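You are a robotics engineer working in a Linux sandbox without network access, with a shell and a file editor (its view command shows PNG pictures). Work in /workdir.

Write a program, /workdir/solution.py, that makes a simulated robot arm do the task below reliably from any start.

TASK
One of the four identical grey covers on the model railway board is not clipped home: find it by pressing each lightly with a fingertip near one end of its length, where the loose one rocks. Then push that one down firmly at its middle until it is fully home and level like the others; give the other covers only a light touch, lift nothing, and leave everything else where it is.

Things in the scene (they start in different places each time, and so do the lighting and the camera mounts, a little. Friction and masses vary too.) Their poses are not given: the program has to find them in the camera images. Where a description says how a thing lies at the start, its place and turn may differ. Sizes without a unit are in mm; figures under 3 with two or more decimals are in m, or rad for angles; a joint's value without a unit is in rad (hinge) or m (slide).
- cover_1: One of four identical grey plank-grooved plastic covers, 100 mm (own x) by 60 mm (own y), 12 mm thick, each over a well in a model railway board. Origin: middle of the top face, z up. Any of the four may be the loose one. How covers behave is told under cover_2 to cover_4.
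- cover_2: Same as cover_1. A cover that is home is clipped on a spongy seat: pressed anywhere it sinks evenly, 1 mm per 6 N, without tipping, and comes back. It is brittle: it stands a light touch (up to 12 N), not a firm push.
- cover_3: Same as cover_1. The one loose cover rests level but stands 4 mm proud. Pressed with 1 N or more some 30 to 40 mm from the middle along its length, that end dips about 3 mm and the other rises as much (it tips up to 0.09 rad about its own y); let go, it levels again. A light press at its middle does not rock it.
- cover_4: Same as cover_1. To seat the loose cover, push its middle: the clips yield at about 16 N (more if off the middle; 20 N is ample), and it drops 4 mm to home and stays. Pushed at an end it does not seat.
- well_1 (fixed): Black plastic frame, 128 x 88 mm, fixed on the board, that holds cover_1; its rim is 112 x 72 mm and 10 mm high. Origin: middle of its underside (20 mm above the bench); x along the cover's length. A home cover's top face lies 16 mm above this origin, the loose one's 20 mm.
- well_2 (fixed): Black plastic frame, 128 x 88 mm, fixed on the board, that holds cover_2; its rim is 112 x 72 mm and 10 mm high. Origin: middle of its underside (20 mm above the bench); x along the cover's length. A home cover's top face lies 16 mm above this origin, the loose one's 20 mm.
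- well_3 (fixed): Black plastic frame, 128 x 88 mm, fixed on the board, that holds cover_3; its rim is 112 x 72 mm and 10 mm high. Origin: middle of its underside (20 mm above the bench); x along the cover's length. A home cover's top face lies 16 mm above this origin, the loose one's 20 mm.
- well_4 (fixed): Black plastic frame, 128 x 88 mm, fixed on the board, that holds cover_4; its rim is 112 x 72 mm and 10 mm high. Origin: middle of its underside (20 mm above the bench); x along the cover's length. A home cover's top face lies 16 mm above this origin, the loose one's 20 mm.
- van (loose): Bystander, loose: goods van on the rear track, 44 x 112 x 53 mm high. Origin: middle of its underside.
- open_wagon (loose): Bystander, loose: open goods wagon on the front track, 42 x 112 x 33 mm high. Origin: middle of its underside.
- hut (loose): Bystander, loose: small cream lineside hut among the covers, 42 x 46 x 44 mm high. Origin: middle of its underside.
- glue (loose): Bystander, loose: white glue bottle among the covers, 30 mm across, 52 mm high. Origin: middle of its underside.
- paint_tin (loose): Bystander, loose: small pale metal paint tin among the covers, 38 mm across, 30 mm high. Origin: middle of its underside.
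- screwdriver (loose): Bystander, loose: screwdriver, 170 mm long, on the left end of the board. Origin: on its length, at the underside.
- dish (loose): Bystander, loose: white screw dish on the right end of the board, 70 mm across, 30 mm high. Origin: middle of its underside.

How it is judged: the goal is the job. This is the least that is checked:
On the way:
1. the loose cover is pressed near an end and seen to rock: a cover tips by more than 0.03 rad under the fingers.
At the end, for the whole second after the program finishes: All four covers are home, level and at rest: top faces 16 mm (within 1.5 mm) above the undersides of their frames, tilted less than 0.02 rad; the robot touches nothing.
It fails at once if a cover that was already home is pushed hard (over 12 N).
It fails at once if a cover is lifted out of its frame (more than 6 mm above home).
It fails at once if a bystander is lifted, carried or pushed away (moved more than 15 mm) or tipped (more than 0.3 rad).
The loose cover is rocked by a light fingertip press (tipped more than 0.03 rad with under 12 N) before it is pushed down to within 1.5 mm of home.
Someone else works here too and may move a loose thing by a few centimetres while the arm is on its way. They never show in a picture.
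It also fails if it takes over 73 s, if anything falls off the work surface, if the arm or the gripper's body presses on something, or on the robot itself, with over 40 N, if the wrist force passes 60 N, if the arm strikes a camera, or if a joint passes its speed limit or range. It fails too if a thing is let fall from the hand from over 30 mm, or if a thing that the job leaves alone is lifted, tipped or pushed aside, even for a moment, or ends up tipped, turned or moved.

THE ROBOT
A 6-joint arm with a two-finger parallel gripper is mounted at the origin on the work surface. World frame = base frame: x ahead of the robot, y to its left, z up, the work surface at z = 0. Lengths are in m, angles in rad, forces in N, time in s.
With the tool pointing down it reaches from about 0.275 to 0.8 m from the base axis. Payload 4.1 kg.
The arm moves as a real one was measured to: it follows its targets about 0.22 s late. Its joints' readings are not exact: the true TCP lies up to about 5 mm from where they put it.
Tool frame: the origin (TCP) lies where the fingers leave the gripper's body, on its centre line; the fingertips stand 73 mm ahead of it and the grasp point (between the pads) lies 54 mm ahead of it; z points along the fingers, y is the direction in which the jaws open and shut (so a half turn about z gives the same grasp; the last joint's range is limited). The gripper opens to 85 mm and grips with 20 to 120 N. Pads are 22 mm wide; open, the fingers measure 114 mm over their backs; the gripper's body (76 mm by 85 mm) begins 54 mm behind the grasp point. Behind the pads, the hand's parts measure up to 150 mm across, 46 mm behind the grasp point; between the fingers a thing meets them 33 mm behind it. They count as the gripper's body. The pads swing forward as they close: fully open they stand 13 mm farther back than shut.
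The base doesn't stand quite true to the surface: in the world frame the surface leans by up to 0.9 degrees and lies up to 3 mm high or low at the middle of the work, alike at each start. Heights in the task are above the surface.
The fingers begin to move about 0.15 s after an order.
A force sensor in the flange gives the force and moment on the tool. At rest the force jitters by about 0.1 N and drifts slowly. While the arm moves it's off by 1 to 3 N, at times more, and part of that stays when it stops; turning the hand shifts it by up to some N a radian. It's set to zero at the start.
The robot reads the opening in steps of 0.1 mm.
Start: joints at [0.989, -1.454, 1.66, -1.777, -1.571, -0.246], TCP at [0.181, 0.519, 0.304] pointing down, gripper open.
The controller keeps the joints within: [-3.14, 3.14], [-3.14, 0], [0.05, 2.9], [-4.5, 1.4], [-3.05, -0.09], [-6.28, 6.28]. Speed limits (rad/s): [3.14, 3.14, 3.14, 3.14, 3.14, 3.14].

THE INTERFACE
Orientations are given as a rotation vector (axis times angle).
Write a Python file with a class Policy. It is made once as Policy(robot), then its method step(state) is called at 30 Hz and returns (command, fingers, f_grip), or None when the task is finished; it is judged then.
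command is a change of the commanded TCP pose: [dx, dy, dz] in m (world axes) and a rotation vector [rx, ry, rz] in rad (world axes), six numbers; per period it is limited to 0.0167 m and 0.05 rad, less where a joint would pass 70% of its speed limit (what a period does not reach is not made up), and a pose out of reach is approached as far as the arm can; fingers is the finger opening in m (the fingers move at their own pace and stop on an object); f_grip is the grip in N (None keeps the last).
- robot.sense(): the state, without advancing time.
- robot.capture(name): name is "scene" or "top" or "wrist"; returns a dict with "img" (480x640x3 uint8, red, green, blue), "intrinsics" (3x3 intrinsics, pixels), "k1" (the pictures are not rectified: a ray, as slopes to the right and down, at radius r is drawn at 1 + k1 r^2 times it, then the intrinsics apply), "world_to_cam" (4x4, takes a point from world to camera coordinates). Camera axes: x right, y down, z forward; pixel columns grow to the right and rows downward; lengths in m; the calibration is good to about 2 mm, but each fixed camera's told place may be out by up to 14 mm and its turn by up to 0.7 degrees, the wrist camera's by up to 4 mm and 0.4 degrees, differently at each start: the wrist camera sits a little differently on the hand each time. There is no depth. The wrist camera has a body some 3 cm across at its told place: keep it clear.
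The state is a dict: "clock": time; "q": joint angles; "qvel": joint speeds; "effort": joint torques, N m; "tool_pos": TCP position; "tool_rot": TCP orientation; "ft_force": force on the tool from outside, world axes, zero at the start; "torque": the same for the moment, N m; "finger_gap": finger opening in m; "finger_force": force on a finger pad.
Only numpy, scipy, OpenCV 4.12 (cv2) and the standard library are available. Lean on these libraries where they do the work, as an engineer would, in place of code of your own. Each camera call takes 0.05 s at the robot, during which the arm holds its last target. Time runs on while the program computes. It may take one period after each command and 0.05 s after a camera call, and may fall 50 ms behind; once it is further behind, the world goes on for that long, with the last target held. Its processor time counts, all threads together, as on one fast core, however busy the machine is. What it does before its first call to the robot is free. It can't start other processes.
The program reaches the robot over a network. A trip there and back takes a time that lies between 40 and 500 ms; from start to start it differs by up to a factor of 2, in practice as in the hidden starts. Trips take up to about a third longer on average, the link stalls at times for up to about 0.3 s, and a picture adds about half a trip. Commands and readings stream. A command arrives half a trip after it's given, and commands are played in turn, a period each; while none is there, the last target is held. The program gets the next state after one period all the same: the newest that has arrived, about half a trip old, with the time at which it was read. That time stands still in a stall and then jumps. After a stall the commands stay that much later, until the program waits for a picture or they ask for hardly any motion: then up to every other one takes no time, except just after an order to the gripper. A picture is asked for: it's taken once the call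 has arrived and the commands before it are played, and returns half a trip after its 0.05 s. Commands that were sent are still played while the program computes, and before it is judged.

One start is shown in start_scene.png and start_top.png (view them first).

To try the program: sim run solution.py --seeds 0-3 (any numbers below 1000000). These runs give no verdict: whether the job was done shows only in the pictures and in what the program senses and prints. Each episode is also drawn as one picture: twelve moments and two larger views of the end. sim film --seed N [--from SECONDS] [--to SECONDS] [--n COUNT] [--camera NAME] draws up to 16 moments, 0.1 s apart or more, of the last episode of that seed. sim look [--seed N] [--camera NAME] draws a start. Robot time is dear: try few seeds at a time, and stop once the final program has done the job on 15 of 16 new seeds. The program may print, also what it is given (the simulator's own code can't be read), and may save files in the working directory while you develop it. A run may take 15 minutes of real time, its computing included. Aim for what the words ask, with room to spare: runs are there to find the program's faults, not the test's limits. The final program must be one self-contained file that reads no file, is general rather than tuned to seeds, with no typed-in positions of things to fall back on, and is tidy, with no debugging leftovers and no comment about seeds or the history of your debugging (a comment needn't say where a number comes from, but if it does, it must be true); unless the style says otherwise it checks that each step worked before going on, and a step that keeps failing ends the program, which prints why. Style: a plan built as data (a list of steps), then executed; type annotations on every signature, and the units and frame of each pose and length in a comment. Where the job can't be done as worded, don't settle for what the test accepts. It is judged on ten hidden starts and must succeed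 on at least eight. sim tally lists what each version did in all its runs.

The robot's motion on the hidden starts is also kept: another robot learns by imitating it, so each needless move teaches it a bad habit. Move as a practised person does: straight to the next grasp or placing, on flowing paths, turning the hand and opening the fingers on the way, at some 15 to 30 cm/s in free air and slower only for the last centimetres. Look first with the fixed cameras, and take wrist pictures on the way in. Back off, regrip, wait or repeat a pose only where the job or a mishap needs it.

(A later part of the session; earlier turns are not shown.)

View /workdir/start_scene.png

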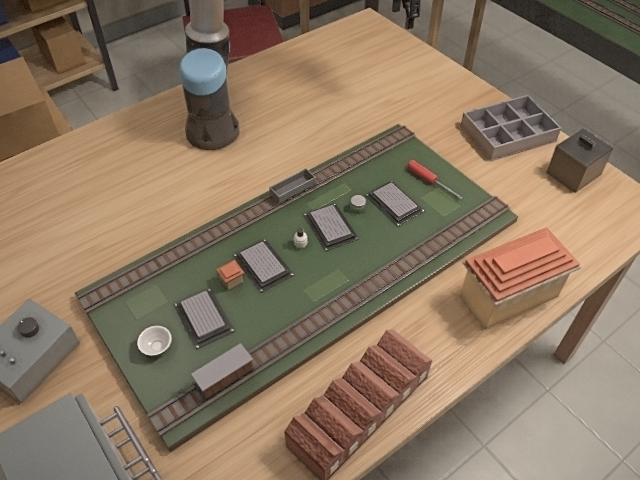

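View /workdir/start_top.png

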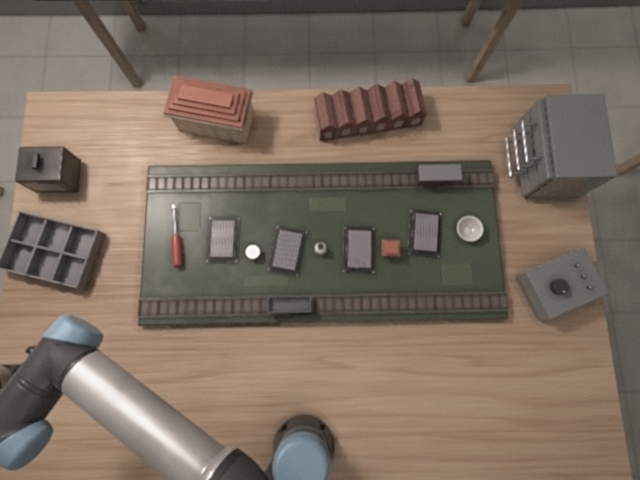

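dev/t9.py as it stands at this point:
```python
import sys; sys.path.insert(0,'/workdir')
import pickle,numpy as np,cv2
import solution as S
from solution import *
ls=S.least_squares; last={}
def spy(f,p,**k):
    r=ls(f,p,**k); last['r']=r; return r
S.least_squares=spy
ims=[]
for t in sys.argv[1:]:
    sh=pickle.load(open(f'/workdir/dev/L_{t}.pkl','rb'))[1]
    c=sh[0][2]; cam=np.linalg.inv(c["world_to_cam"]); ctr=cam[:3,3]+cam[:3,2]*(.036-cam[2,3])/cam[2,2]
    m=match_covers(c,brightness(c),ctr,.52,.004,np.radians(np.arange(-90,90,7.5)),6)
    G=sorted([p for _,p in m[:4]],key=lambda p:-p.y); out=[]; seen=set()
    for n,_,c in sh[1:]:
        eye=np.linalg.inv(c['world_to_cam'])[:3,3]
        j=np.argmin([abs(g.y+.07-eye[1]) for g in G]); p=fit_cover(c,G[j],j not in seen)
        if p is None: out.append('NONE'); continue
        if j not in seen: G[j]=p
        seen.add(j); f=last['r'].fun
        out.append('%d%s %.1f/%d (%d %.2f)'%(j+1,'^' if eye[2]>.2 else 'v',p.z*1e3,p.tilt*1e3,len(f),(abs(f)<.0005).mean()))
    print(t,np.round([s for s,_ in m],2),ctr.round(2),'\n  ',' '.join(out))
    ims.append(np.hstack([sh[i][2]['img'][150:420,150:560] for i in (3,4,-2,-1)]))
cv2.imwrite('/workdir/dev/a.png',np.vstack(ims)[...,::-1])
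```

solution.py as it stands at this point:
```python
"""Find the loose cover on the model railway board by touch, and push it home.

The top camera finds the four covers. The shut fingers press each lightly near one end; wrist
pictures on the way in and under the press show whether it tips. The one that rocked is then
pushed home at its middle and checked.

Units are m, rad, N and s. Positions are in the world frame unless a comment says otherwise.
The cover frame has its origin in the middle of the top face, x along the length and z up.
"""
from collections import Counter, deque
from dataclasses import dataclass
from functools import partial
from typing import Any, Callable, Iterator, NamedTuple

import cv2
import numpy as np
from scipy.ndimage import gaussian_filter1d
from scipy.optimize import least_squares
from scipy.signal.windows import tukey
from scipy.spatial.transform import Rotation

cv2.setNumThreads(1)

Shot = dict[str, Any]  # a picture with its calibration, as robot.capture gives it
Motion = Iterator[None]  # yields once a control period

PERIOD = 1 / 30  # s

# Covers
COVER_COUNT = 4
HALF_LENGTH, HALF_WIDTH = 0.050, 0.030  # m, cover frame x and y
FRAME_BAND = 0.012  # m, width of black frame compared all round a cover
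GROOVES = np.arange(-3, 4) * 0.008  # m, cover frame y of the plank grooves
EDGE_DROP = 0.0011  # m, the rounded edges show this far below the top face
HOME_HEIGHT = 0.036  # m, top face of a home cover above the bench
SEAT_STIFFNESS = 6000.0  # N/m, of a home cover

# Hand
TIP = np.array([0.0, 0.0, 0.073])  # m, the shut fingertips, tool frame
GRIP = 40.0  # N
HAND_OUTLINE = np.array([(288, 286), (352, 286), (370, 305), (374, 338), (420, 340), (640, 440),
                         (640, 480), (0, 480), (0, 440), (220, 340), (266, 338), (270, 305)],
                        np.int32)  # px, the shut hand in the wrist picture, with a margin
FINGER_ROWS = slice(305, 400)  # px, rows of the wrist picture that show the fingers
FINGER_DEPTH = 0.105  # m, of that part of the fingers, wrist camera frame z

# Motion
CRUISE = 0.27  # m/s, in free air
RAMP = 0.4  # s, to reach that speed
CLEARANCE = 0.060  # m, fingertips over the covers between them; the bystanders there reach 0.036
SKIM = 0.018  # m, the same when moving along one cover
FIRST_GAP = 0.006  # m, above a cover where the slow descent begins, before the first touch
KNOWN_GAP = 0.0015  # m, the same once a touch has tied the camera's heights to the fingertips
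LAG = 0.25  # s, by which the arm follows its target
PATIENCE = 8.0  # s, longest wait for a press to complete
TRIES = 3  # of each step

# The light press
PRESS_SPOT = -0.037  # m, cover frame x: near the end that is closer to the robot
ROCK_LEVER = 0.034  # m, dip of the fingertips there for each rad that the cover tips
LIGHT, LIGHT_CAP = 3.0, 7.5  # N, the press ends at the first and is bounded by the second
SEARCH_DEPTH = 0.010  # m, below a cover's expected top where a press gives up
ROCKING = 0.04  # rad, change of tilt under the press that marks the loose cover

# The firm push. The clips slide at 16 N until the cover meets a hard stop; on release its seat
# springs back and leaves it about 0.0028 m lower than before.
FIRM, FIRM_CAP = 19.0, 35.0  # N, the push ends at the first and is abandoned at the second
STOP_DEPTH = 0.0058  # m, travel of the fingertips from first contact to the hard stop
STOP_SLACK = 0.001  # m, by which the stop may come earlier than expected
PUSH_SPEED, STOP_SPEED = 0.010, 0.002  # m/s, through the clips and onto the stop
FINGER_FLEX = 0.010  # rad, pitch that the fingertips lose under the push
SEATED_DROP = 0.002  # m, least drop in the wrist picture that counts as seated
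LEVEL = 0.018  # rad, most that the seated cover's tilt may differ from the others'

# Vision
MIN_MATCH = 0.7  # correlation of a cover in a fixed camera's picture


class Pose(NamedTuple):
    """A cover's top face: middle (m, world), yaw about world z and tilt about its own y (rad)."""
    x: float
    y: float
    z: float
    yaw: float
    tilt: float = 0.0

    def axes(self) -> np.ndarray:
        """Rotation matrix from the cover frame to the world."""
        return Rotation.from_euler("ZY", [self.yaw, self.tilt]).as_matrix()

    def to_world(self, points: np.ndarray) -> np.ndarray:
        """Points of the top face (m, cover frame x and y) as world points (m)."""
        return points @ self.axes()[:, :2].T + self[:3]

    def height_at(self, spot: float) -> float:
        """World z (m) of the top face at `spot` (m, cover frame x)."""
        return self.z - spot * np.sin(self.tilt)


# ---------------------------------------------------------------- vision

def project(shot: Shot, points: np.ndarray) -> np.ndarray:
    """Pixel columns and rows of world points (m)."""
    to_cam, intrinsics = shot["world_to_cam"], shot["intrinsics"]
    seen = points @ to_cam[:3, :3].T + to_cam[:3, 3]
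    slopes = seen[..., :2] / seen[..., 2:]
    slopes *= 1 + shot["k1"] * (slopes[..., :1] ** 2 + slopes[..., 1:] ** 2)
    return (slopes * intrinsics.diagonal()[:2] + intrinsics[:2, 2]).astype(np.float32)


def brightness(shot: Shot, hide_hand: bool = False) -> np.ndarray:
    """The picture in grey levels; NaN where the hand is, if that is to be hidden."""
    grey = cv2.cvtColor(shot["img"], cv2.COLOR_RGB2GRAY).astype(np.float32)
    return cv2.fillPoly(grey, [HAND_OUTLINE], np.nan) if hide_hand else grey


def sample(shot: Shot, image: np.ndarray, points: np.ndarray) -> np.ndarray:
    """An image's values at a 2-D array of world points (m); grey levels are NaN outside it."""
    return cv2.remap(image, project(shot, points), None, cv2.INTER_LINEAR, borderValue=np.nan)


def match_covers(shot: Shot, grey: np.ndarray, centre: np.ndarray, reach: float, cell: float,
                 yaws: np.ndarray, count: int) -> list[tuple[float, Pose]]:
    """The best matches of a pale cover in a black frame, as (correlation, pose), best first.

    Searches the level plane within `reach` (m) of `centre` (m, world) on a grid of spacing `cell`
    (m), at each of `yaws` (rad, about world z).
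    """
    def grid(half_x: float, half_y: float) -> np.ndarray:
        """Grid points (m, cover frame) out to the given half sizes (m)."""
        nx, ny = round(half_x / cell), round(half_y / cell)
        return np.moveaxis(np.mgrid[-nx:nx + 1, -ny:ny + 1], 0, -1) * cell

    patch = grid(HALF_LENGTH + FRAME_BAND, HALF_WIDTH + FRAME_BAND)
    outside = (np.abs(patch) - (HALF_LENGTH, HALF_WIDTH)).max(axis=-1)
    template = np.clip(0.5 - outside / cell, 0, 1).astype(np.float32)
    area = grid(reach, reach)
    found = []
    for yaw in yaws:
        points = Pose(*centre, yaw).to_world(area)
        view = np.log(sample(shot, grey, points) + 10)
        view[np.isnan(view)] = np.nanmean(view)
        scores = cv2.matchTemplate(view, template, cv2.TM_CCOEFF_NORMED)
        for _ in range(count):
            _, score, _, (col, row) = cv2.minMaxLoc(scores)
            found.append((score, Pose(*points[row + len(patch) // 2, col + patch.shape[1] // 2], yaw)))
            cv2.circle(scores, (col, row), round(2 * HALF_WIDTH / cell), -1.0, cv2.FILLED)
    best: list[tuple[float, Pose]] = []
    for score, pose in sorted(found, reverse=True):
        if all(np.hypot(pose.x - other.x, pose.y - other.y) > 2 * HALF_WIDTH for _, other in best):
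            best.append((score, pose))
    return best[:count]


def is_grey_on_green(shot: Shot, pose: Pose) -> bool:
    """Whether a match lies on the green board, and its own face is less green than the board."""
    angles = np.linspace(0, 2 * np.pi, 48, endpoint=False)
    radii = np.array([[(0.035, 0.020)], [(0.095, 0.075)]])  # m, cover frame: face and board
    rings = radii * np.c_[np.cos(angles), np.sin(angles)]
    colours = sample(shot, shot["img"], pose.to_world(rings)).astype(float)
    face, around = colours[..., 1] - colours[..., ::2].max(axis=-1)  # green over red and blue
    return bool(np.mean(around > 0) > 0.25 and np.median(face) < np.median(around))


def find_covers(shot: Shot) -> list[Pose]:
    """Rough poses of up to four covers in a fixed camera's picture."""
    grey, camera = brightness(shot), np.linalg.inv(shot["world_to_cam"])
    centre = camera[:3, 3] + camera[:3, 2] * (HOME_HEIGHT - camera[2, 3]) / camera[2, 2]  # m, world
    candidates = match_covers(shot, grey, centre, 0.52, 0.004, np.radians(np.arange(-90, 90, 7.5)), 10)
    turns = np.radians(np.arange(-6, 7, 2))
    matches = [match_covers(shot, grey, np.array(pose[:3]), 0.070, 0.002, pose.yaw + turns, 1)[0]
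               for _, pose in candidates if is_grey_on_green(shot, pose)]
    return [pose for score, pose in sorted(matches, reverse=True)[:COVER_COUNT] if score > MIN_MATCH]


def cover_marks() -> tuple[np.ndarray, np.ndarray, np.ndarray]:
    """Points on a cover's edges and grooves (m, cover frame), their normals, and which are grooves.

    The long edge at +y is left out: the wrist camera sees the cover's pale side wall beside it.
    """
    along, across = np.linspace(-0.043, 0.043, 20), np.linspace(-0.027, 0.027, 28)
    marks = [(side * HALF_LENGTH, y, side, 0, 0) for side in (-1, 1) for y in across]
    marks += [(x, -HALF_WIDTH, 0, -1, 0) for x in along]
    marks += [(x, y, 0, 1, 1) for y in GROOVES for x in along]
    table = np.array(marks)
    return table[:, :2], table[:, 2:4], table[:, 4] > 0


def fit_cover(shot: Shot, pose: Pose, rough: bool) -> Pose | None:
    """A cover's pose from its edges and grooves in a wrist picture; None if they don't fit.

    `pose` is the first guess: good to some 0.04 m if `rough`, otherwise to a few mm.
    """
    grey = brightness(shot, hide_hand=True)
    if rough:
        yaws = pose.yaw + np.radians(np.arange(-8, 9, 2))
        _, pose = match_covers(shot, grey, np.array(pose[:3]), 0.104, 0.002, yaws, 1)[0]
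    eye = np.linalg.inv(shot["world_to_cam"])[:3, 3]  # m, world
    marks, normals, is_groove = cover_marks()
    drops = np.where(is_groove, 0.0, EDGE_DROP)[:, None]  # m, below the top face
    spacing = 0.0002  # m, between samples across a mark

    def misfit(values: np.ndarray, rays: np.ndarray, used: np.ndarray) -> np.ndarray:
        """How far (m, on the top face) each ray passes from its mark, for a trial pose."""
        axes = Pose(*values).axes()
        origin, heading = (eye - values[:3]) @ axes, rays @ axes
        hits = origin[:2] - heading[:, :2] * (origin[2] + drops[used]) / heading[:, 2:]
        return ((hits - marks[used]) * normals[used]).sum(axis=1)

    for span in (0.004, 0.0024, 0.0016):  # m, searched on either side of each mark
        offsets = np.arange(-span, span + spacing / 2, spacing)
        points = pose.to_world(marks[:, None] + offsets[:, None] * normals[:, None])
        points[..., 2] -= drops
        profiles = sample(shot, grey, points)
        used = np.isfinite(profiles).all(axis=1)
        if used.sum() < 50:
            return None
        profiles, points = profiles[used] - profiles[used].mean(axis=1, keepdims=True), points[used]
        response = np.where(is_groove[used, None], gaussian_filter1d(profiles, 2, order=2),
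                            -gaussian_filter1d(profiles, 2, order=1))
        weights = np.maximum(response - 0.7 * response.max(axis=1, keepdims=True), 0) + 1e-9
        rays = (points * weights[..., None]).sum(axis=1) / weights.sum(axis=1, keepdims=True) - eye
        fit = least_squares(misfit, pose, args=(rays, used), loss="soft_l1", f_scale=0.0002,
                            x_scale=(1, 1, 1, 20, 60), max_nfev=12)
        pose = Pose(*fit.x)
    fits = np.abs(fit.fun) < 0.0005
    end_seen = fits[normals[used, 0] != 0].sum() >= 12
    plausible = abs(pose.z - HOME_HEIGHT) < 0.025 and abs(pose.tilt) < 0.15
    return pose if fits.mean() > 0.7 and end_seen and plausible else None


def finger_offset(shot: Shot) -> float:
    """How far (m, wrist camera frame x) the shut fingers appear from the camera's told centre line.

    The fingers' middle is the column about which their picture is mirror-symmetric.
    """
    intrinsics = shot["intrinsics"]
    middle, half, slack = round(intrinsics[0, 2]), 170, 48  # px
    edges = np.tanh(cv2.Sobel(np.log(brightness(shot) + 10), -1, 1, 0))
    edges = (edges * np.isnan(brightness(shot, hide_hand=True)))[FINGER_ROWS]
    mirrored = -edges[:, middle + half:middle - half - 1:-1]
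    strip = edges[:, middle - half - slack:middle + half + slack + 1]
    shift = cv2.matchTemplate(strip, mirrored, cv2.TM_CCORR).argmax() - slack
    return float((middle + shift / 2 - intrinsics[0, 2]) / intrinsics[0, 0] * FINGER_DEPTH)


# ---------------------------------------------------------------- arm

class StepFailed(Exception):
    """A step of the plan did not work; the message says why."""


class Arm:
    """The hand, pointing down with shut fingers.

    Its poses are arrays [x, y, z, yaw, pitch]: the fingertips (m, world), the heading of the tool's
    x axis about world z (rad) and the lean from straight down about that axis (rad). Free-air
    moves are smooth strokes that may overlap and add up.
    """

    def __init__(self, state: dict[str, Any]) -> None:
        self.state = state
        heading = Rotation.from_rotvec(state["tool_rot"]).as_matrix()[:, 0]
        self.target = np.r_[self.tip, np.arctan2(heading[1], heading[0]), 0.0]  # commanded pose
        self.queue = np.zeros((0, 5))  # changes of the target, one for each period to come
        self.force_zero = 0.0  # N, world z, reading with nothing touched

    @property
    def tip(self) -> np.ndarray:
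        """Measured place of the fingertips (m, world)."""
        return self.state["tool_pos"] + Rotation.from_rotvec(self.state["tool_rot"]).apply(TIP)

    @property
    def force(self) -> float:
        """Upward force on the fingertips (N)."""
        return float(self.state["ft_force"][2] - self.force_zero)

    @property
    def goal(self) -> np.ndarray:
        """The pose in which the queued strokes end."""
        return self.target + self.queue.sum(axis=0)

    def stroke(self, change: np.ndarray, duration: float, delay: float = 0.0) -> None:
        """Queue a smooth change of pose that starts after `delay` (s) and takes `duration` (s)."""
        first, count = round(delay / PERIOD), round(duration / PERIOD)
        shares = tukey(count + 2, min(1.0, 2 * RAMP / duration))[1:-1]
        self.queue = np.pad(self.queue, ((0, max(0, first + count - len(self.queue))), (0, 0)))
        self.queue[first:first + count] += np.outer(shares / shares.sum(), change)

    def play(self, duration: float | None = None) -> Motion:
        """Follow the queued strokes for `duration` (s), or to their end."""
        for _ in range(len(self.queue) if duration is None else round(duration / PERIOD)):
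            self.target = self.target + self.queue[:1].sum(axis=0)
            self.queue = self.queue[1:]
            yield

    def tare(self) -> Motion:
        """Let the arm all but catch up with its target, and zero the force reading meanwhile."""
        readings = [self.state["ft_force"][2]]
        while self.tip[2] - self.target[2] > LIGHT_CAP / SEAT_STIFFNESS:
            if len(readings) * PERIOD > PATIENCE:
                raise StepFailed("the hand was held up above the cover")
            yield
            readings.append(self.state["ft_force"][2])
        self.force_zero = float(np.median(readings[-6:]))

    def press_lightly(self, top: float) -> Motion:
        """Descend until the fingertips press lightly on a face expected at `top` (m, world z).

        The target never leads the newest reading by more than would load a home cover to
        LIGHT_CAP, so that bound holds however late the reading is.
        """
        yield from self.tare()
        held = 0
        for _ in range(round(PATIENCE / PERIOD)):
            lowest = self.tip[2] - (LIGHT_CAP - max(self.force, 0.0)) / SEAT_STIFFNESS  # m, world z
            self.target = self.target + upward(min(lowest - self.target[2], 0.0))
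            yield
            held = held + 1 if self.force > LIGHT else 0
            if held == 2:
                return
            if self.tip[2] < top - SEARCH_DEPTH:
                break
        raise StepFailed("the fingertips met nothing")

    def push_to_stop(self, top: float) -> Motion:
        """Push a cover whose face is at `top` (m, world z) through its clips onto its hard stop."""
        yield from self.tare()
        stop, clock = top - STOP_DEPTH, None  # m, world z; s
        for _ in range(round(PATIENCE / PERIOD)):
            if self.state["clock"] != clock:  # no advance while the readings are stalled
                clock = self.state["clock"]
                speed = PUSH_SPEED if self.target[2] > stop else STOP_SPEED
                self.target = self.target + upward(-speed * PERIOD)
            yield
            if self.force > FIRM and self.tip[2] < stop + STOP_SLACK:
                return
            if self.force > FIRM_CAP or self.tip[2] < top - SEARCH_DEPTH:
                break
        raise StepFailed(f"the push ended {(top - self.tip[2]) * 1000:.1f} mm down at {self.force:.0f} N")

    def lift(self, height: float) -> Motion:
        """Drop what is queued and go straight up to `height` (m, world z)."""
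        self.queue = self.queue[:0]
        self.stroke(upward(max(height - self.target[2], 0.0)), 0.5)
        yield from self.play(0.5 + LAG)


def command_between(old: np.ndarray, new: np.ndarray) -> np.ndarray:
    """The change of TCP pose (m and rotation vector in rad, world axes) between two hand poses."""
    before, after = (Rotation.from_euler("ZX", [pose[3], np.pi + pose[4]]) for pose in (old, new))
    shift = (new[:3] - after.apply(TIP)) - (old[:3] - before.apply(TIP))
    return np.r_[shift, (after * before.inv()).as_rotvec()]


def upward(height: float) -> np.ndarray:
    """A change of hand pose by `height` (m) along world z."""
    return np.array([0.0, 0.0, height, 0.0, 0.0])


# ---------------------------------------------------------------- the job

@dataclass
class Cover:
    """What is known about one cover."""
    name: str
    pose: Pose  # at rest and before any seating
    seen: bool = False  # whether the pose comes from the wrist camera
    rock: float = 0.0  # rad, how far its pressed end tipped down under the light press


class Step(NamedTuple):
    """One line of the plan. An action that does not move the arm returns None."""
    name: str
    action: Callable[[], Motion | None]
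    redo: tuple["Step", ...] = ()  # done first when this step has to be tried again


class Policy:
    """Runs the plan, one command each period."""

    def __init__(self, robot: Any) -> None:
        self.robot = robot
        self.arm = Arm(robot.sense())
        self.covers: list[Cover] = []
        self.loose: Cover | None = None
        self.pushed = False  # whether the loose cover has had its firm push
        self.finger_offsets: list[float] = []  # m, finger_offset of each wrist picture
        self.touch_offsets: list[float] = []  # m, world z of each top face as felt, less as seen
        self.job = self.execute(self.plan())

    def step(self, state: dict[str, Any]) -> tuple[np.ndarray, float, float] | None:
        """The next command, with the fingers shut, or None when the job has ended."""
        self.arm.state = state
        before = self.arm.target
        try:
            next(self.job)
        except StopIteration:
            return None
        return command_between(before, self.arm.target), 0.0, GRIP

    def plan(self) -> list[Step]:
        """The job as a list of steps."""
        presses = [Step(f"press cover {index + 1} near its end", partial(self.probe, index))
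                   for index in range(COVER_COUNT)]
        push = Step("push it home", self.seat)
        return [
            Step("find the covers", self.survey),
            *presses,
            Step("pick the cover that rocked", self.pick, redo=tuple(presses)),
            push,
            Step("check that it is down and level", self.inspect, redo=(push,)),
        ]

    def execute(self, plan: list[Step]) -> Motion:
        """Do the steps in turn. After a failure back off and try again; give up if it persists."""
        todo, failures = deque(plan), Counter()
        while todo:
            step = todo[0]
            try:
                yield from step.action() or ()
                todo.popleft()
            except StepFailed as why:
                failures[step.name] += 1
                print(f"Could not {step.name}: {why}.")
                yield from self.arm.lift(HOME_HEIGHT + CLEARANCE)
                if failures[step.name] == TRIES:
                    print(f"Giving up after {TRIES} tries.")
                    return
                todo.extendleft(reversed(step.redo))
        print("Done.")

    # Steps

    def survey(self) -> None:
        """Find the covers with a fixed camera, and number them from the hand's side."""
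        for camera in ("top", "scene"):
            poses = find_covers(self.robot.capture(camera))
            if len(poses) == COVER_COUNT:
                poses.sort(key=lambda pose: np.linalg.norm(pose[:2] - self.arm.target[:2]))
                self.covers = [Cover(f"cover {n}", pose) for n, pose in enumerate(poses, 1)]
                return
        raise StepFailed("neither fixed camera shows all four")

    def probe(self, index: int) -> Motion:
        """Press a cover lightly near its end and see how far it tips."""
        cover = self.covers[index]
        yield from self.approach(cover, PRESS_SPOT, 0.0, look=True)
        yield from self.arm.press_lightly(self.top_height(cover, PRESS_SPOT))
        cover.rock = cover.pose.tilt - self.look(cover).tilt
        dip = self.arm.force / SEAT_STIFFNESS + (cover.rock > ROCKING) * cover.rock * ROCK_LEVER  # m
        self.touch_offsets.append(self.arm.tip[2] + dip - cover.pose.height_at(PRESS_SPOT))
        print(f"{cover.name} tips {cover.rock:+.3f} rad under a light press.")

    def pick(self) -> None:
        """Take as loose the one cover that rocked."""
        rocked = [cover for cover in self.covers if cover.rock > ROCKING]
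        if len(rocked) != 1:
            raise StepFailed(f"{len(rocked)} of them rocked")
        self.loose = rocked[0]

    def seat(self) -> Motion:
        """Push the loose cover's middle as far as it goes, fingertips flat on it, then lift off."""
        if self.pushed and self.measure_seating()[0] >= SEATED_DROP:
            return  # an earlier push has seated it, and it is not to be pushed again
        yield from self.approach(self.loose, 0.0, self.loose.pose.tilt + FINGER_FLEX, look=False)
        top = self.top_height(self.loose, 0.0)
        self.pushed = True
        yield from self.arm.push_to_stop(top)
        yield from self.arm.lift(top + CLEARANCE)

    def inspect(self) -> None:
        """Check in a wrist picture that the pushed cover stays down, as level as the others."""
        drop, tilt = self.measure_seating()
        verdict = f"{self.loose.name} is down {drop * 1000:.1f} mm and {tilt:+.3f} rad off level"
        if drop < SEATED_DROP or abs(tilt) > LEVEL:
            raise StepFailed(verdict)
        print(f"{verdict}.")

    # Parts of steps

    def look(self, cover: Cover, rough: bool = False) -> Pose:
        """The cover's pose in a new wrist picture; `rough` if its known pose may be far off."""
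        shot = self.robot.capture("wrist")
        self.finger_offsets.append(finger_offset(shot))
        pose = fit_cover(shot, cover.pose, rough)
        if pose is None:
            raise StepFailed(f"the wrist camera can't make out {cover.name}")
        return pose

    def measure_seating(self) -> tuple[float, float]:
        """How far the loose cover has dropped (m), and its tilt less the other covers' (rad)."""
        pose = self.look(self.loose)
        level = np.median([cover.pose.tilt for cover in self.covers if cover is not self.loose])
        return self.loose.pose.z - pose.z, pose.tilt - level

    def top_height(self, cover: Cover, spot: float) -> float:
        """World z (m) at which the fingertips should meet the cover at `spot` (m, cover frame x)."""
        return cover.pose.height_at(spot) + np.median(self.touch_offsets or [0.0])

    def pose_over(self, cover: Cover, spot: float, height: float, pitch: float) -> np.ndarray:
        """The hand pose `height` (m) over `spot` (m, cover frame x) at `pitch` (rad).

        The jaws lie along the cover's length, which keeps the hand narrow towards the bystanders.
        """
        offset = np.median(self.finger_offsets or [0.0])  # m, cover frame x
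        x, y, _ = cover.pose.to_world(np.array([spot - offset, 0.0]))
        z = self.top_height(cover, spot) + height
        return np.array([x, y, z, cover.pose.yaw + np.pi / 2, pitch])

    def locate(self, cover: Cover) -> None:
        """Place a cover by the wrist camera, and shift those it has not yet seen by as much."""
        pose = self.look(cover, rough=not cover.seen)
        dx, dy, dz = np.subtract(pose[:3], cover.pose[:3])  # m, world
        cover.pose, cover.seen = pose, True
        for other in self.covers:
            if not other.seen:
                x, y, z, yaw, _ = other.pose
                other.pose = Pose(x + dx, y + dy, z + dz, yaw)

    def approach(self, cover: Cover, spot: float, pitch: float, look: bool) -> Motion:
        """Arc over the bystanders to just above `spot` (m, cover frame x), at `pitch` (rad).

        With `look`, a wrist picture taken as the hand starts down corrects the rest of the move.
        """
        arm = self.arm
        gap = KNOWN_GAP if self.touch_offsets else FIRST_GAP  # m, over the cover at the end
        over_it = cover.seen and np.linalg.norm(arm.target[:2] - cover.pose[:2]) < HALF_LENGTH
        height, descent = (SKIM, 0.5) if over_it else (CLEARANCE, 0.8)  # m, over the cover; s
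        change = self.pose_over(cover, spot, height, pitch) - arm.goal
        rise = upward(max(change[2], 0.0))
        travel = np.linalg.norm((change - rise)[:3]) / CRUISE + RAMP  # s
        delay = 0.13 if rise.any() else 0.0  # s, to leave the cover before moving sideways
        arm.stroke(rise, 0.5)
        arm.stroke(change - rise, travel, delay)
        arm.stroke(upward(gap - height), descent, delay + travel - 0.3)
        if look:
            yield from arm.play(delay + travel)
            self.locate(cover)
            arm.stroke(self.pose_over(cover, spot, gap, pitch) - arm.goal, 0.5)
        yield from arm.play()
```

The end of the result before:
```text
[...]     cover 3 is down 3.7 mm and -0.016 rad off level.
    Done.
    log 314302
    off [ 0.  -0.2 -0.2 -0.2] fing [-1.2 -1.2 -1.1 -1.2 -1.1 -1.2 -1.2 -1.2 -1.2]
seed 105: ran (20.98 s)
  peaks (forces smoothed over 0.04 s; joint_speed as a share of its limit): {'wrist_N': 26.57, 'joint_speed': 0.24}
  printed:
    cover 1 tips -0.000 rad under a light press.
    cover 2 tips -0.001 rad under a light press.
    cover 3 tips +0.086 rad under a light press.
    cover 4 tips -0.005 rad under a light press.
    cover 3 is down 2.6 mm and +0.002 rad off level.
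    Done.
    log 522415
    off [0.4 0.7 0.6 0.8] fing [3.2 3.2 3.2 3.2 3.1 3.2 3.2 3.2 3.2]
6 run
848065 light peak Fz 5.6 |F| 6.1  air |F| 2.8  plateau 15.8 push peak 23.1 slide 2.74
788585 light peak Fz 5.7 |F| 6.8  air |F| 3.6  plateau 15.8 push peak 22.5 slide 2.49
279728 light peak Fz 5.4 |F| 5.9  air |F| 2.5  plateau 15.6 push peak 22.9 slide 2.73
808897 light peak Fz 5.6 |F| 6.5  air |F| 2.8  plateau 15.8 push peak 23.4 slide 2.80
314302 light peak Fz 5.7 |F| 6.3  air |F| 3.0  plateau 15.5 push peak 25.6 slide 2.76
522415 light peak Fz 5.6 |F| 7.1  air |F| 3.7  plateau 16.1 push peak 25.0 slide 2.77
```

```bash
cd /workdir; sed -i 's/ims.append.*/ims.append(np.hstack([sh[i][2]["img"][150:420,150:560] for i in (5,6,8,-1)]))/' dev/t9.py; python3 dev/t9.py 848065 788585 279728 314302
```

View /workdir/dev/a.png

```text
848065 [0.93 0.91 0.9  0.85 0.76 0.65] [ 0.52 -0.06  0.04] 
   1^ 33.0/11 (211 1.00) 1v 33.3/15 (127 1.00) NONE 2v 33.2/14 (130 1.00) NONE 3^ 31.0/8 (187 1.00) 3v 31.6/15 (127 1.00) NONE 4^ 33.1/13 (184 1.00) 4v 33.7/-67 (125 1.00) 4^ 31.1/0 (179 0.98) 4^ 30.9/3 (180 0.98) 4^ 30.9/4 (180 0.99)
788585 [0.9  0.9  0.88 0.86 0.73 0.63] [ 0.5  -0.01  0.04] 
   1^ 35.5/18 (186 1.00) 1v 35.0/14 (127 1.00) 2^ 33.9/13 (154 1.00) 2v 34.0/15 (127 1.00) 3^ 35.7/15 (146 1.00) 3v 36.0/-65 (125 1.00) 4^ 31.0/14 (153 1.00) 4v 31.3/21 (128 1.00) 3^ 32.9/-8 (179 1.00) 3^ 32.8/-7 (179 1.00) 3^ 32.8/-7 (179 1.00) 3^ 32.8/-7 (179 1.00) 3^ 32.8/-7 (179 1.00)
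279728 [0.92 0.91 0.91 0.84 0.69 0.6 ] [ 0.54 -0.03  0.04] 
   1^ 28.8/20 (153 0.99) 1v 29.4/21 (130 1.00) 2^ 30.3/-30 (162 0.83) 2v 28.2/30 (130 1.00) 3^ 25.8/20 (156 0.98) 3v 26.3/21 (130 0.99) 4^ 28.0/20 (154 1.00) 4v 29.1/-69 (128 0.99) 4^ 24.6/-14 (180 0.98) 4^ 24.2/-2 (190 0.98) 4^ 24.2/-1 (190 0.99) 4^ 24.2/-2 (190 0.97) 4^ 24.2/-2 (190 0.98)
314302 [0.91 0.91 0.9  0.89 0.73 0.65] [ 0.5  -0.03  0.04] 
   1^ 35.2/18 (181 1.00) 1v 35.1/19 (125 1.00) 2^ 34.1/15 (150 1.00) 2v 34.0/18 (126 1.00) 3^ 36.9/21 (129 1.00) 3v 36.5/-67 (123 1.00) 4^ 31.3/18 (152 1.00) 4v 31.3/20 (126 1.00) 3^ 33.1/1 (179 1.00)
```

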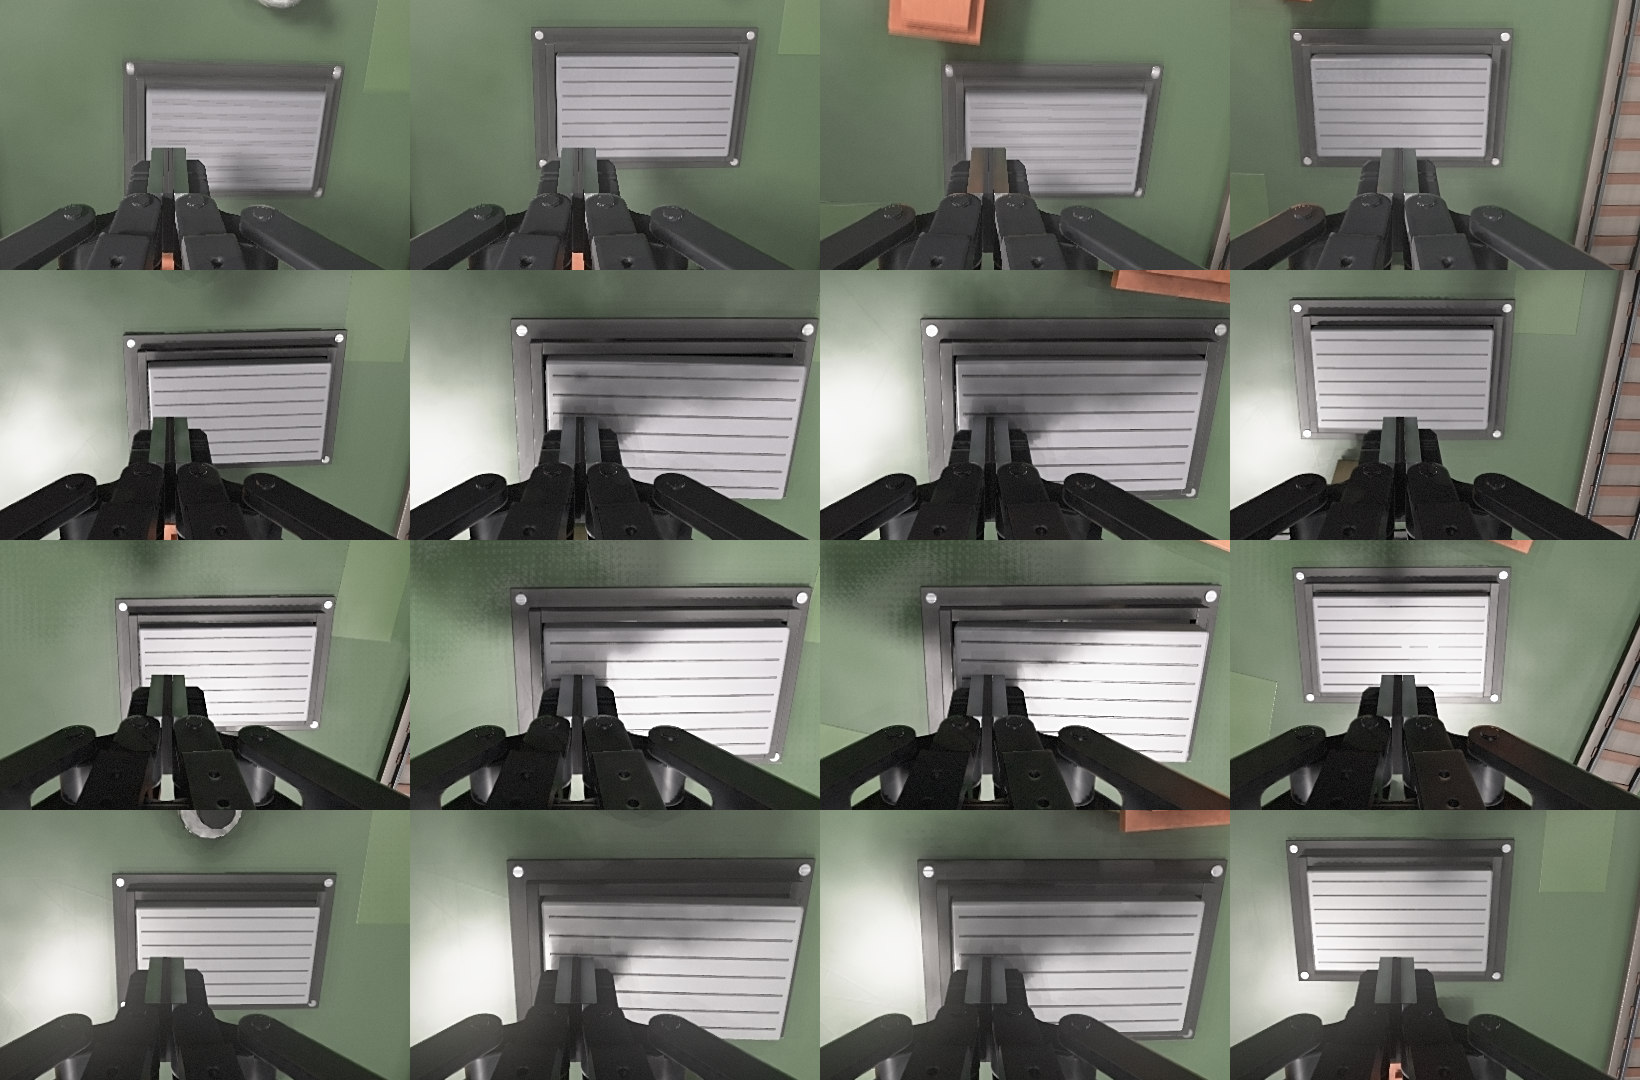

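```bash
cd /workdir; cat > dev/t12.py <<'E'
import sys; sys.path.insert(0,'/workdir')
import pickle,numpy as np,cv2
import solution as S
from solution import *
np.set_printoptions(precision=4,suppress=True,linewidth=200)
ls=S.least_squares; last={}
def spy(f,p,**k):
    r=ls(f,p,**k); last['a']=k['args']; last['f']=f; return r
S.least_squares=spy
marks,normals,isg=cover_marks()
def screws(c,p):
    g=brightness(c); pts=[]
    lv=Pose(p.x,p.y,p.z-.011,p.yaw,0.015)
    for sx in(-1,1):
        ctr=np.array([sx*.059,.039])
        for r in (.005,.0035,.0035):
            G=np.moveaxis(np.mgrid[-25:26,-25:26],0,-1)*r/25; v=sample(c,g,lv.to_world(ctr+G))
            m=np.linalg.norm(G,axis=-1)<=r; lo=np.percentile(v[m],20);hi=np.percentile(v[m],92)
            w=np.clip((v-lo)/(hi-lo)*4-1.5,0,1)*m; ctr=ctr+(G*w[...,None]).sum((0,1))/w.sum()
        pts.append(lv.to_world(ctr))
    d=pts[1]-pts[0]; return np.arctan2(d[1],d[0])
ims=[]
for t in sys.argv[1:]:
    sh=pickle.load(open(f'/workdir/dev/L_{t}.pkl','rb'))[1]
    G=sorted(find_covers(sh[0][2]),key=lambda p:-p.y); out=[]; seen=set()
    for n,_,c in sh[1:12]:
        eye=np.linalg.inv(c['world_to_cam'])[:3,3]
        j=np.argmin([abs(g.y+.07-eye[1]) for g in G]); p=fit_cover(c,G[j],j not in seen)
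        if p is None or eye[2]<.2: continue
        G[j]=p; seen.add(j); y=screws(c,p)
        r=ls(lambda v:last['f'](np.r_[v[:3],y,v[3]],*last['a']),np.r_[p[:3],p.tilt],loss='soft_l1',f_scale=.0002,x_scale=(1,1,1,60))
        out.append('%d: %d->%d (yaw %d/%d)'%(j+1,p.tilt*1e3,r.x[3]*1e3,p.yaw*1e3,y*1e3))
    print(t,' | '.join(out))
    ims.append(cv2.resize(sh[-1][2]['img'][165:335,200:450],None,fx=3.8,fy=3.8,interpolation=cv2.INTER_NEAREST))
cv2.imwrite('/workdir/dev/a.png',np.vstack([np.hstack(ims[:2]),np.hstack(ims[2:4])])[...,::-1])
E
python3 dev/t12.py 788585 279728 314302 522415 808897 848065 354018 233692
```

View /workdir/dev/a.png

```text
788585 1: 18->14 (yaw -67/-65) | 2: 13->15 (yaw -56/-57) | 3: 15->10 (yaw 46/48) | 4: 14->12 (yaw 99/100) | 3: -8->9 (yaw 53/46) | 3: -7->8 (yaw 53/47) | 3: -7->8 (yaw 52/47)
279728 1: 20->16 (yaw 36/38) | 2: -30->23 (yaw -49/-70) | 3: 20->13 (yaw 116/119) | 4: 20->7 (yaw 249/253) | 4: -14->8 (yaw 261/253) | 4: -2->10 (yaw 258/254) | 4: -1->9 (yaw 258/254)
314302 1: 18->13 (yaw 23/25) | 2: 15->11 (yaw 35/36) | 3: 21->11 (yaw -6/-2) | 4: 18->20 (yaw -37/-38) | 3: 1->12 (yaw 1/-2)
522415 1: 16->19 (yaw 129/128) | 2: 19->19 (yaw 154/154) | 3: 23->12 (yaw 15/19) | 4: 17->14 (yaw 31/32) | 3: 19->20 (yaw 19/18)
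808897 1: 14->16 (yaw 84/83) | 2: 17->17 (yaw -190/-190) | 3: 16->18 (yaw 122/122) | 4: 10->17 (yaw 79/77) | 2: 4->13 (yaw -187/-191)
848065 1: 11->18 (yaw -104/-107) | 3: 8->11 (yaw 0/-1) | 4: 13->12 (yaw 18/19) | 4: 0->12 (yaw 22/18)
354018 1: 19->15 (yaw 34/36) | 2: 16->17 (yaw -101/-101) | 3: 14->16 (yaw 253/252) | 4: 16->15 (yaw 168/169) | 1: 9->17 (yaw 38/35) | 1: 5->13 (yaw 39/36)
233692 1: 14->11 (yaw -36/-35) | 2: 13->11 (yaw -61/-60) | 3: 10->8 (yaw 76/78) | 4: 14->6 (yaw -121/-118) | 1: 1->11 (yaw -33/-36) | 1: 3->18 (yaw -31/-37)
```

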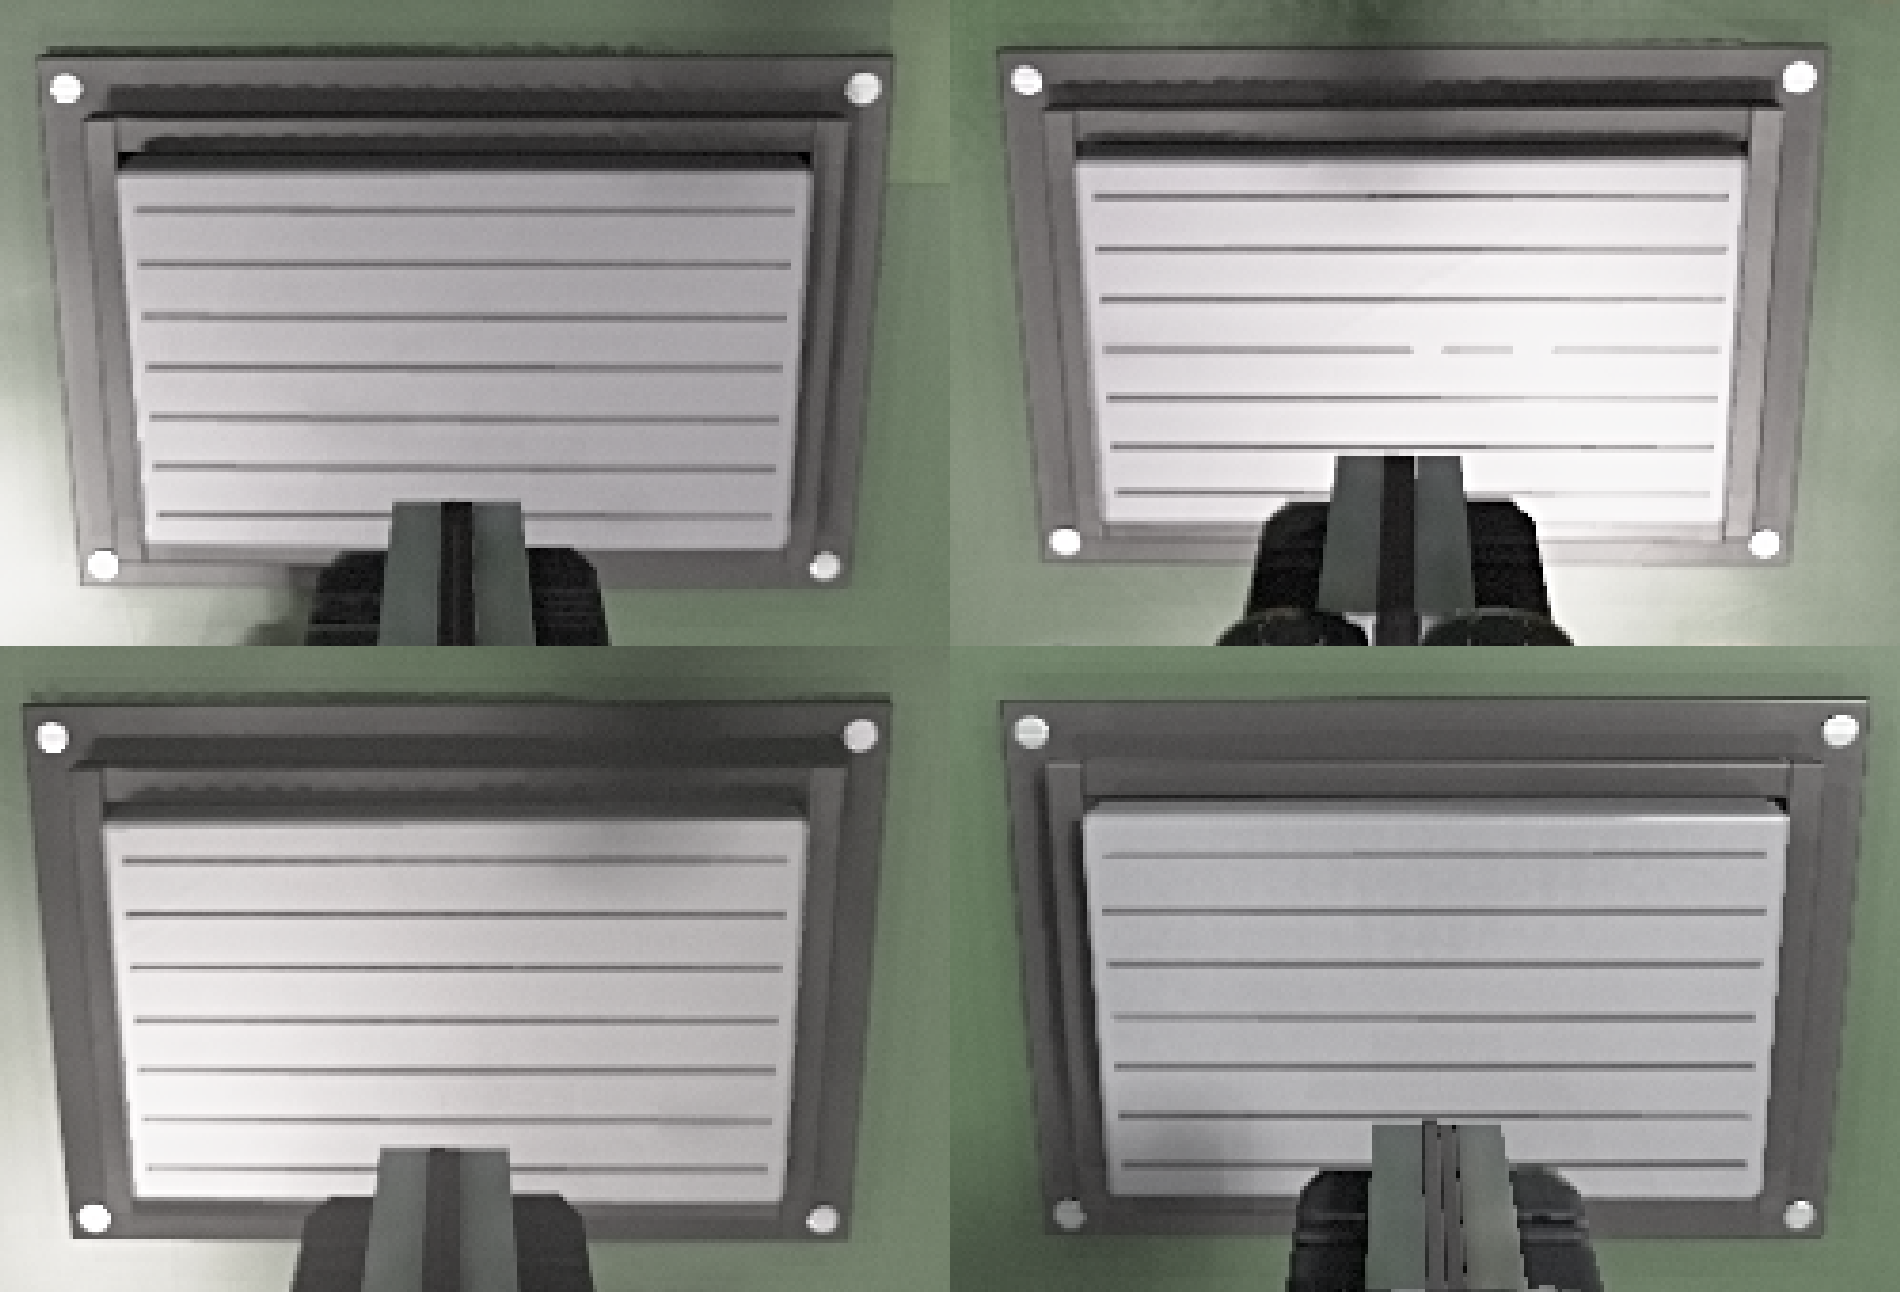

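```bash
cd /workdir; python3 - <<'E'
s=open('solution.py').read()
def rep(a,b):
    global s
    assert a in s,a
    s=s.replace(a,b)
rep("FIRST_GAP = 0.006","FIRST_GAP = 0.008"); rep("SEARCH_DEPTH = 0.010","SEARCH_DEPTH = 0.012")
rep("GRIP = 40.0  # N\n","GRIP = 40.0  # N\nHAND_YAW = np.pi / 2 - 0.07  # rad, from a cover's yaw; skewed, as grooves along pixel rows alias\n")
rep("cover.pose.yaw + np.pi / 2, pitch","cover.pose.yaw + HAND_YAW, pitch")
rep("`pose` is the first guess: good to some 0.04 m if `rough`, otherwise to a few mm.","`pose` is the first guess. If `rough` it is good to some 0.04 m; otherwise it is good to a few\n    mm and its yaw, which the frame fixes, is kept.")
rep('''        axes = Pose(*values).axes()
        origin, heading = (eye - values[:3]) @ axes, rays @ axes
        hits = origin[:2] - heading[:, :2] * (origin[2] + drops[used]) / heading[:, 2:]
        return ((hits - marks[used]) * normals[used]).sum(axis=1)
''','''        axes = trial_pose(values).axes()
        origin, heading = (eye - values[:3]) @ axes, rays @ axes
        hits = origin[:2] - heading[:, :2] * (origin[2] + drops[used]) / heading[:, 2:]
        return ((hits - marks[used]) * normals[used]).sum(axis=1)
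''')
rep('''    def misfit(''','''    def trial_pose(values: np.ndarray) -> Pose:
        """The solver's five values (m and rad, as in Pose) as a pose."""
        return Pose(*values) if rough else Pose(*values)._replace(yaw=pose.yaw)

    def misfit(''')
rep("pose = Pose(*fit.x)","pose = trial_pose(fit.x)")
rep("(0.004, 0.0024, 0.0016)","(0.004, 0.004, 0.003)")
rep("gaussian_filter1d(profiles, 2, order=2)","gaussian_filter1d(profiles, 5, order=2)")
rep("gaussian_filter1d(profiles, 2, order=1)","gaussian_filter1d(profiles, 4, order=1)")
rep("fits.mean() > 0.7","fits.mean() > 0.85")
rep("self.look(cover, rough=not cover.seen)","self.look(cover, rough=True)")
rep('''        """How far the loose cover has dropped (m), and its tilt less the other covers' (rad)."""
        pose = self.look(self.loose)
        level = np.median([cover.pose.tilt for cover in self.covers if cover is not self.loose])
        return self.loose.pose.z - pose.z, pose.tilt - level''','''        """How far the loose cover has dropped (m) and tilted (rad) from its first, level pose."""
        pose = self.look(self.loose)
        return self.loose.pose.z - pose.z, pose.tilt - self.loose.pose.tilt''')
rep("most that the seated cover's tilt may differ from the others'","most tilt in the wrist picture that counts as level")
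rep("stays down, as level as the others","stays down and is level")
rep("descent, delay + travel - 0.3)","descent, delay + travel - 0.28)")
rep("yield from arm.play(delay + travel)\n","yield from arm.play(delay + travel + 0.1)  # the hand has slowed, so the blur is small\n")
rep("gap, pitch) - arm.goal, 0.5)","gap, pitch) - arm.goal, 0.45)")
open('solution.py','w').write(s)
E
cat > dev/t13.py <<'E'
import sys; sys.path.insert(0,'/workdir')
import pickle,numpy as np,cv2,time
import solution as S
from solution import *
ls=S.least_squares; last={}
def spy(f,p,**k):
    r=ls(f,p,**k); last['r']=r; return r
S.least_squares=spy
for t in sys.argv[1:]:
    sh=pickle.load(open(f'/workdir/dev/L_{t}.pkl','rb'))[1]
    G=sorted(find_covers(sh[0][2]),key=lambda p:-p.y); out=[]; seen=set(); tm=0
    for n,_,c in sh[1:12]:
        eye=np.linalg.inv(c['world_to_cam'])[:3,3]
        j=np.argmin([abs(g.y+.07-eye[1]) for g in G]); t0=time.process_time(); p=fit_cover(c,G[j],j not in seen); tm=max(tm,time.process_time()-t0); f=last['r'].fun
        q='(%d %.2f)'%(len(f),(abs(f)<.0005).mean())
        if p is None: out.append('NONE'+q); continue
        if j not in seen: G[j]=p
        seen.add(j)
        out.append('%d%s %.1f/%d'%(j+1,'^' if eye[2]>.2 else 'v',p.z*1e3,p.tilt*1e3)+q)
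    print(t,round(tm,3),' '.join(out))
E
python3 dev/t13.py 848065 788585 279728 314302 522415 808897 435534 241880 354018 233692 353821 873650
```

```text
848065 0.029 1^ 32.8/15(209 1.00) 1v 33.1/12(124 1.00) NONE(143 0.82) 2v 33.1/15(128 1.00) NONE(148 0.64) 3^ 30.8/12(186 1.00) 3v 31.5/14(125 1.00) NONE(136 0.80) 4^ 32.8/16(183 1.00) 4v 33.2/-72(123 1.00) 4^ 30.9/13(179 1.00)
788585 0.025 1^ 35.4/22(186 1.00) 1v 35.0/18(125 1.00) 2^ 34.0/16(151 1.00) 2v 33.8/14(125 1.00) 3^ 35.9/16(141 1.00) 3v 35.6/-69(123 1.00) 4^ 30.9/14(151 1.00) 4v 30.9/12(125 1.00) 3^ 32.8/14(179 0.98) 3^ 32.7/13(179 0.99) 3^ 32.7/12(179 0.99)
279728 0.026 1^ 28.9/26(151 0.97) 1v 29.2/24(128 1.00) 2^ 27.8/43(159 0.96) 2v 28.2/36(129 1.00) 3^ 26.0/28(155 0.97) 3v 26.1/24(128 0.99) 4^ 27.6/19(152 1.00) 4v 28.3/-72(126 0.98) 4^ 24.5/18(179 0.97) 4^ 24.2/22(181 0.98) 4^ 24.2/21(181 0.98)
314302 0.024 1^ 35.3/17(179 1.00) 1v 34.9/15(123 1.00) 2^ 34.0/15(149 1.00) 2v 33.8/13(123 1.00) 3^ 36.7/21(126 1.00) 3v 36.2/-70(116 1.00) 4^ 31.1/18(147 1.00) 4v 31.0/13(124 1.00) 3^ 33.0/21(179 1.00)
522415 0.032 1^ 34.5/16(121 1.00) 1v 34.3/11(130 1.00) 2^ 33.6/22(152 1.00) 2v 33.7/19(132 1.00) 3^ 36.0/28(141 1.00) 3v 35.9/-64(129 1.00) 4^ 30.4/22(148 1.00) 4v 30.7/21(132 1.00) 3^ 33.1/33(179 0.99)
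808897 0.035 1^ 33.9/16(104 1.00) 1v 33.6/15(127 1.00) 2^ 36.6/18(134 1.00) 2v 36.0/-75(126 1.00) 3^ 30.2/16(143 1.00) 3v 30.0/14(129 1.00) 4^ 28.4/12(151 1.00) 4v 28.3/9(129 1.00) 2^ 33.6/15(179 1.00)
435534 0.037 1^ 33.7/16(189 1.00) 1v 33.4/15(128 0.99) 2^ 32.5/19(167 1.00) 2v 32.3/16(128 0.99) 3^ 32.3/24(151 0.97) 3v 31.8/19(128 0.99) 4^ 33.9/23(152 0.96) 4v 33.5/-74(125 0.99) 4^ 33.5/17(180 0.99) 4^ 30.5/13(180 0.98)
241880 0.035 1^ 35.7/18(180 1.00) 1v 35.9/18(125 1.00) 2^ 39.2/17(138 1.00) 2v 38.6/-69(119 1.00) 3^ 33.2/19(158 1.00) 3v 32.9/18(125 1.00) 4^ 31.1/15(152 1.00) 4v 30.7/13(125 1.00) 2^ 39.3/15(207 1.00) 2^ 36.7/16(179 1.00)
354018 0.025 1^ 37.5/20(173 1.00) 1v 37.1/-72(120 1.00) 2^ 33.7/17(156 1.00) 2v 33.4/16(124 1.00) 3^ 31.3/15(149 1.00) 3v 31.0/12(124 1.00) 4^ 30.4/20(129 1.00) 4v 30.3/17(125 1.00) 1^ 37.6/22(207 1.00) 1^ 34.9/19(180 1.00)
233692 0.023 1^ 38.7/15(180 1.00) 1v 38.3/-76(121 1.00) 2^ 33.9/15(154 1.00) 2v 33.9/13(124 1.00) 3^ 32.4/11(151 1.00) 3v 32.3/7(125 1.00) 4^ 29.7/16(158 1.00) 4v 29.7/16(126 1.00) 1^ 38.5/12(196 1.00) 1^ 36.2/18(178 1.00)
353821 0.029 1^ 36.4/31(147 0.98) 1v 35.8/-70(124 0.99) 2^ 31.0/21(158 1.00) 2v 31.1/19(128 1.00) 3^ 30.8/23(134 1.00) 3v 30.7/25(127 1.00) NONE(163 0.53) 4v 28.4/22(128 1.00) 1^ 35.7/19(207 0.98)
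873650 0.032 1^ 38.4/20(184 1.00) 1v 38.4/-66(118 1.00) 2^ 34.0/26(171 1.00) 2v 33.8/25(125 1.00) 3^ 32.6/30(138 1.00) 3v 32.2/29(125 1.00) 4^ 31.9/25(138 1.00) 4v 31.5/21(125 1.00) 1^ 38.9/22(206 1.00)
```

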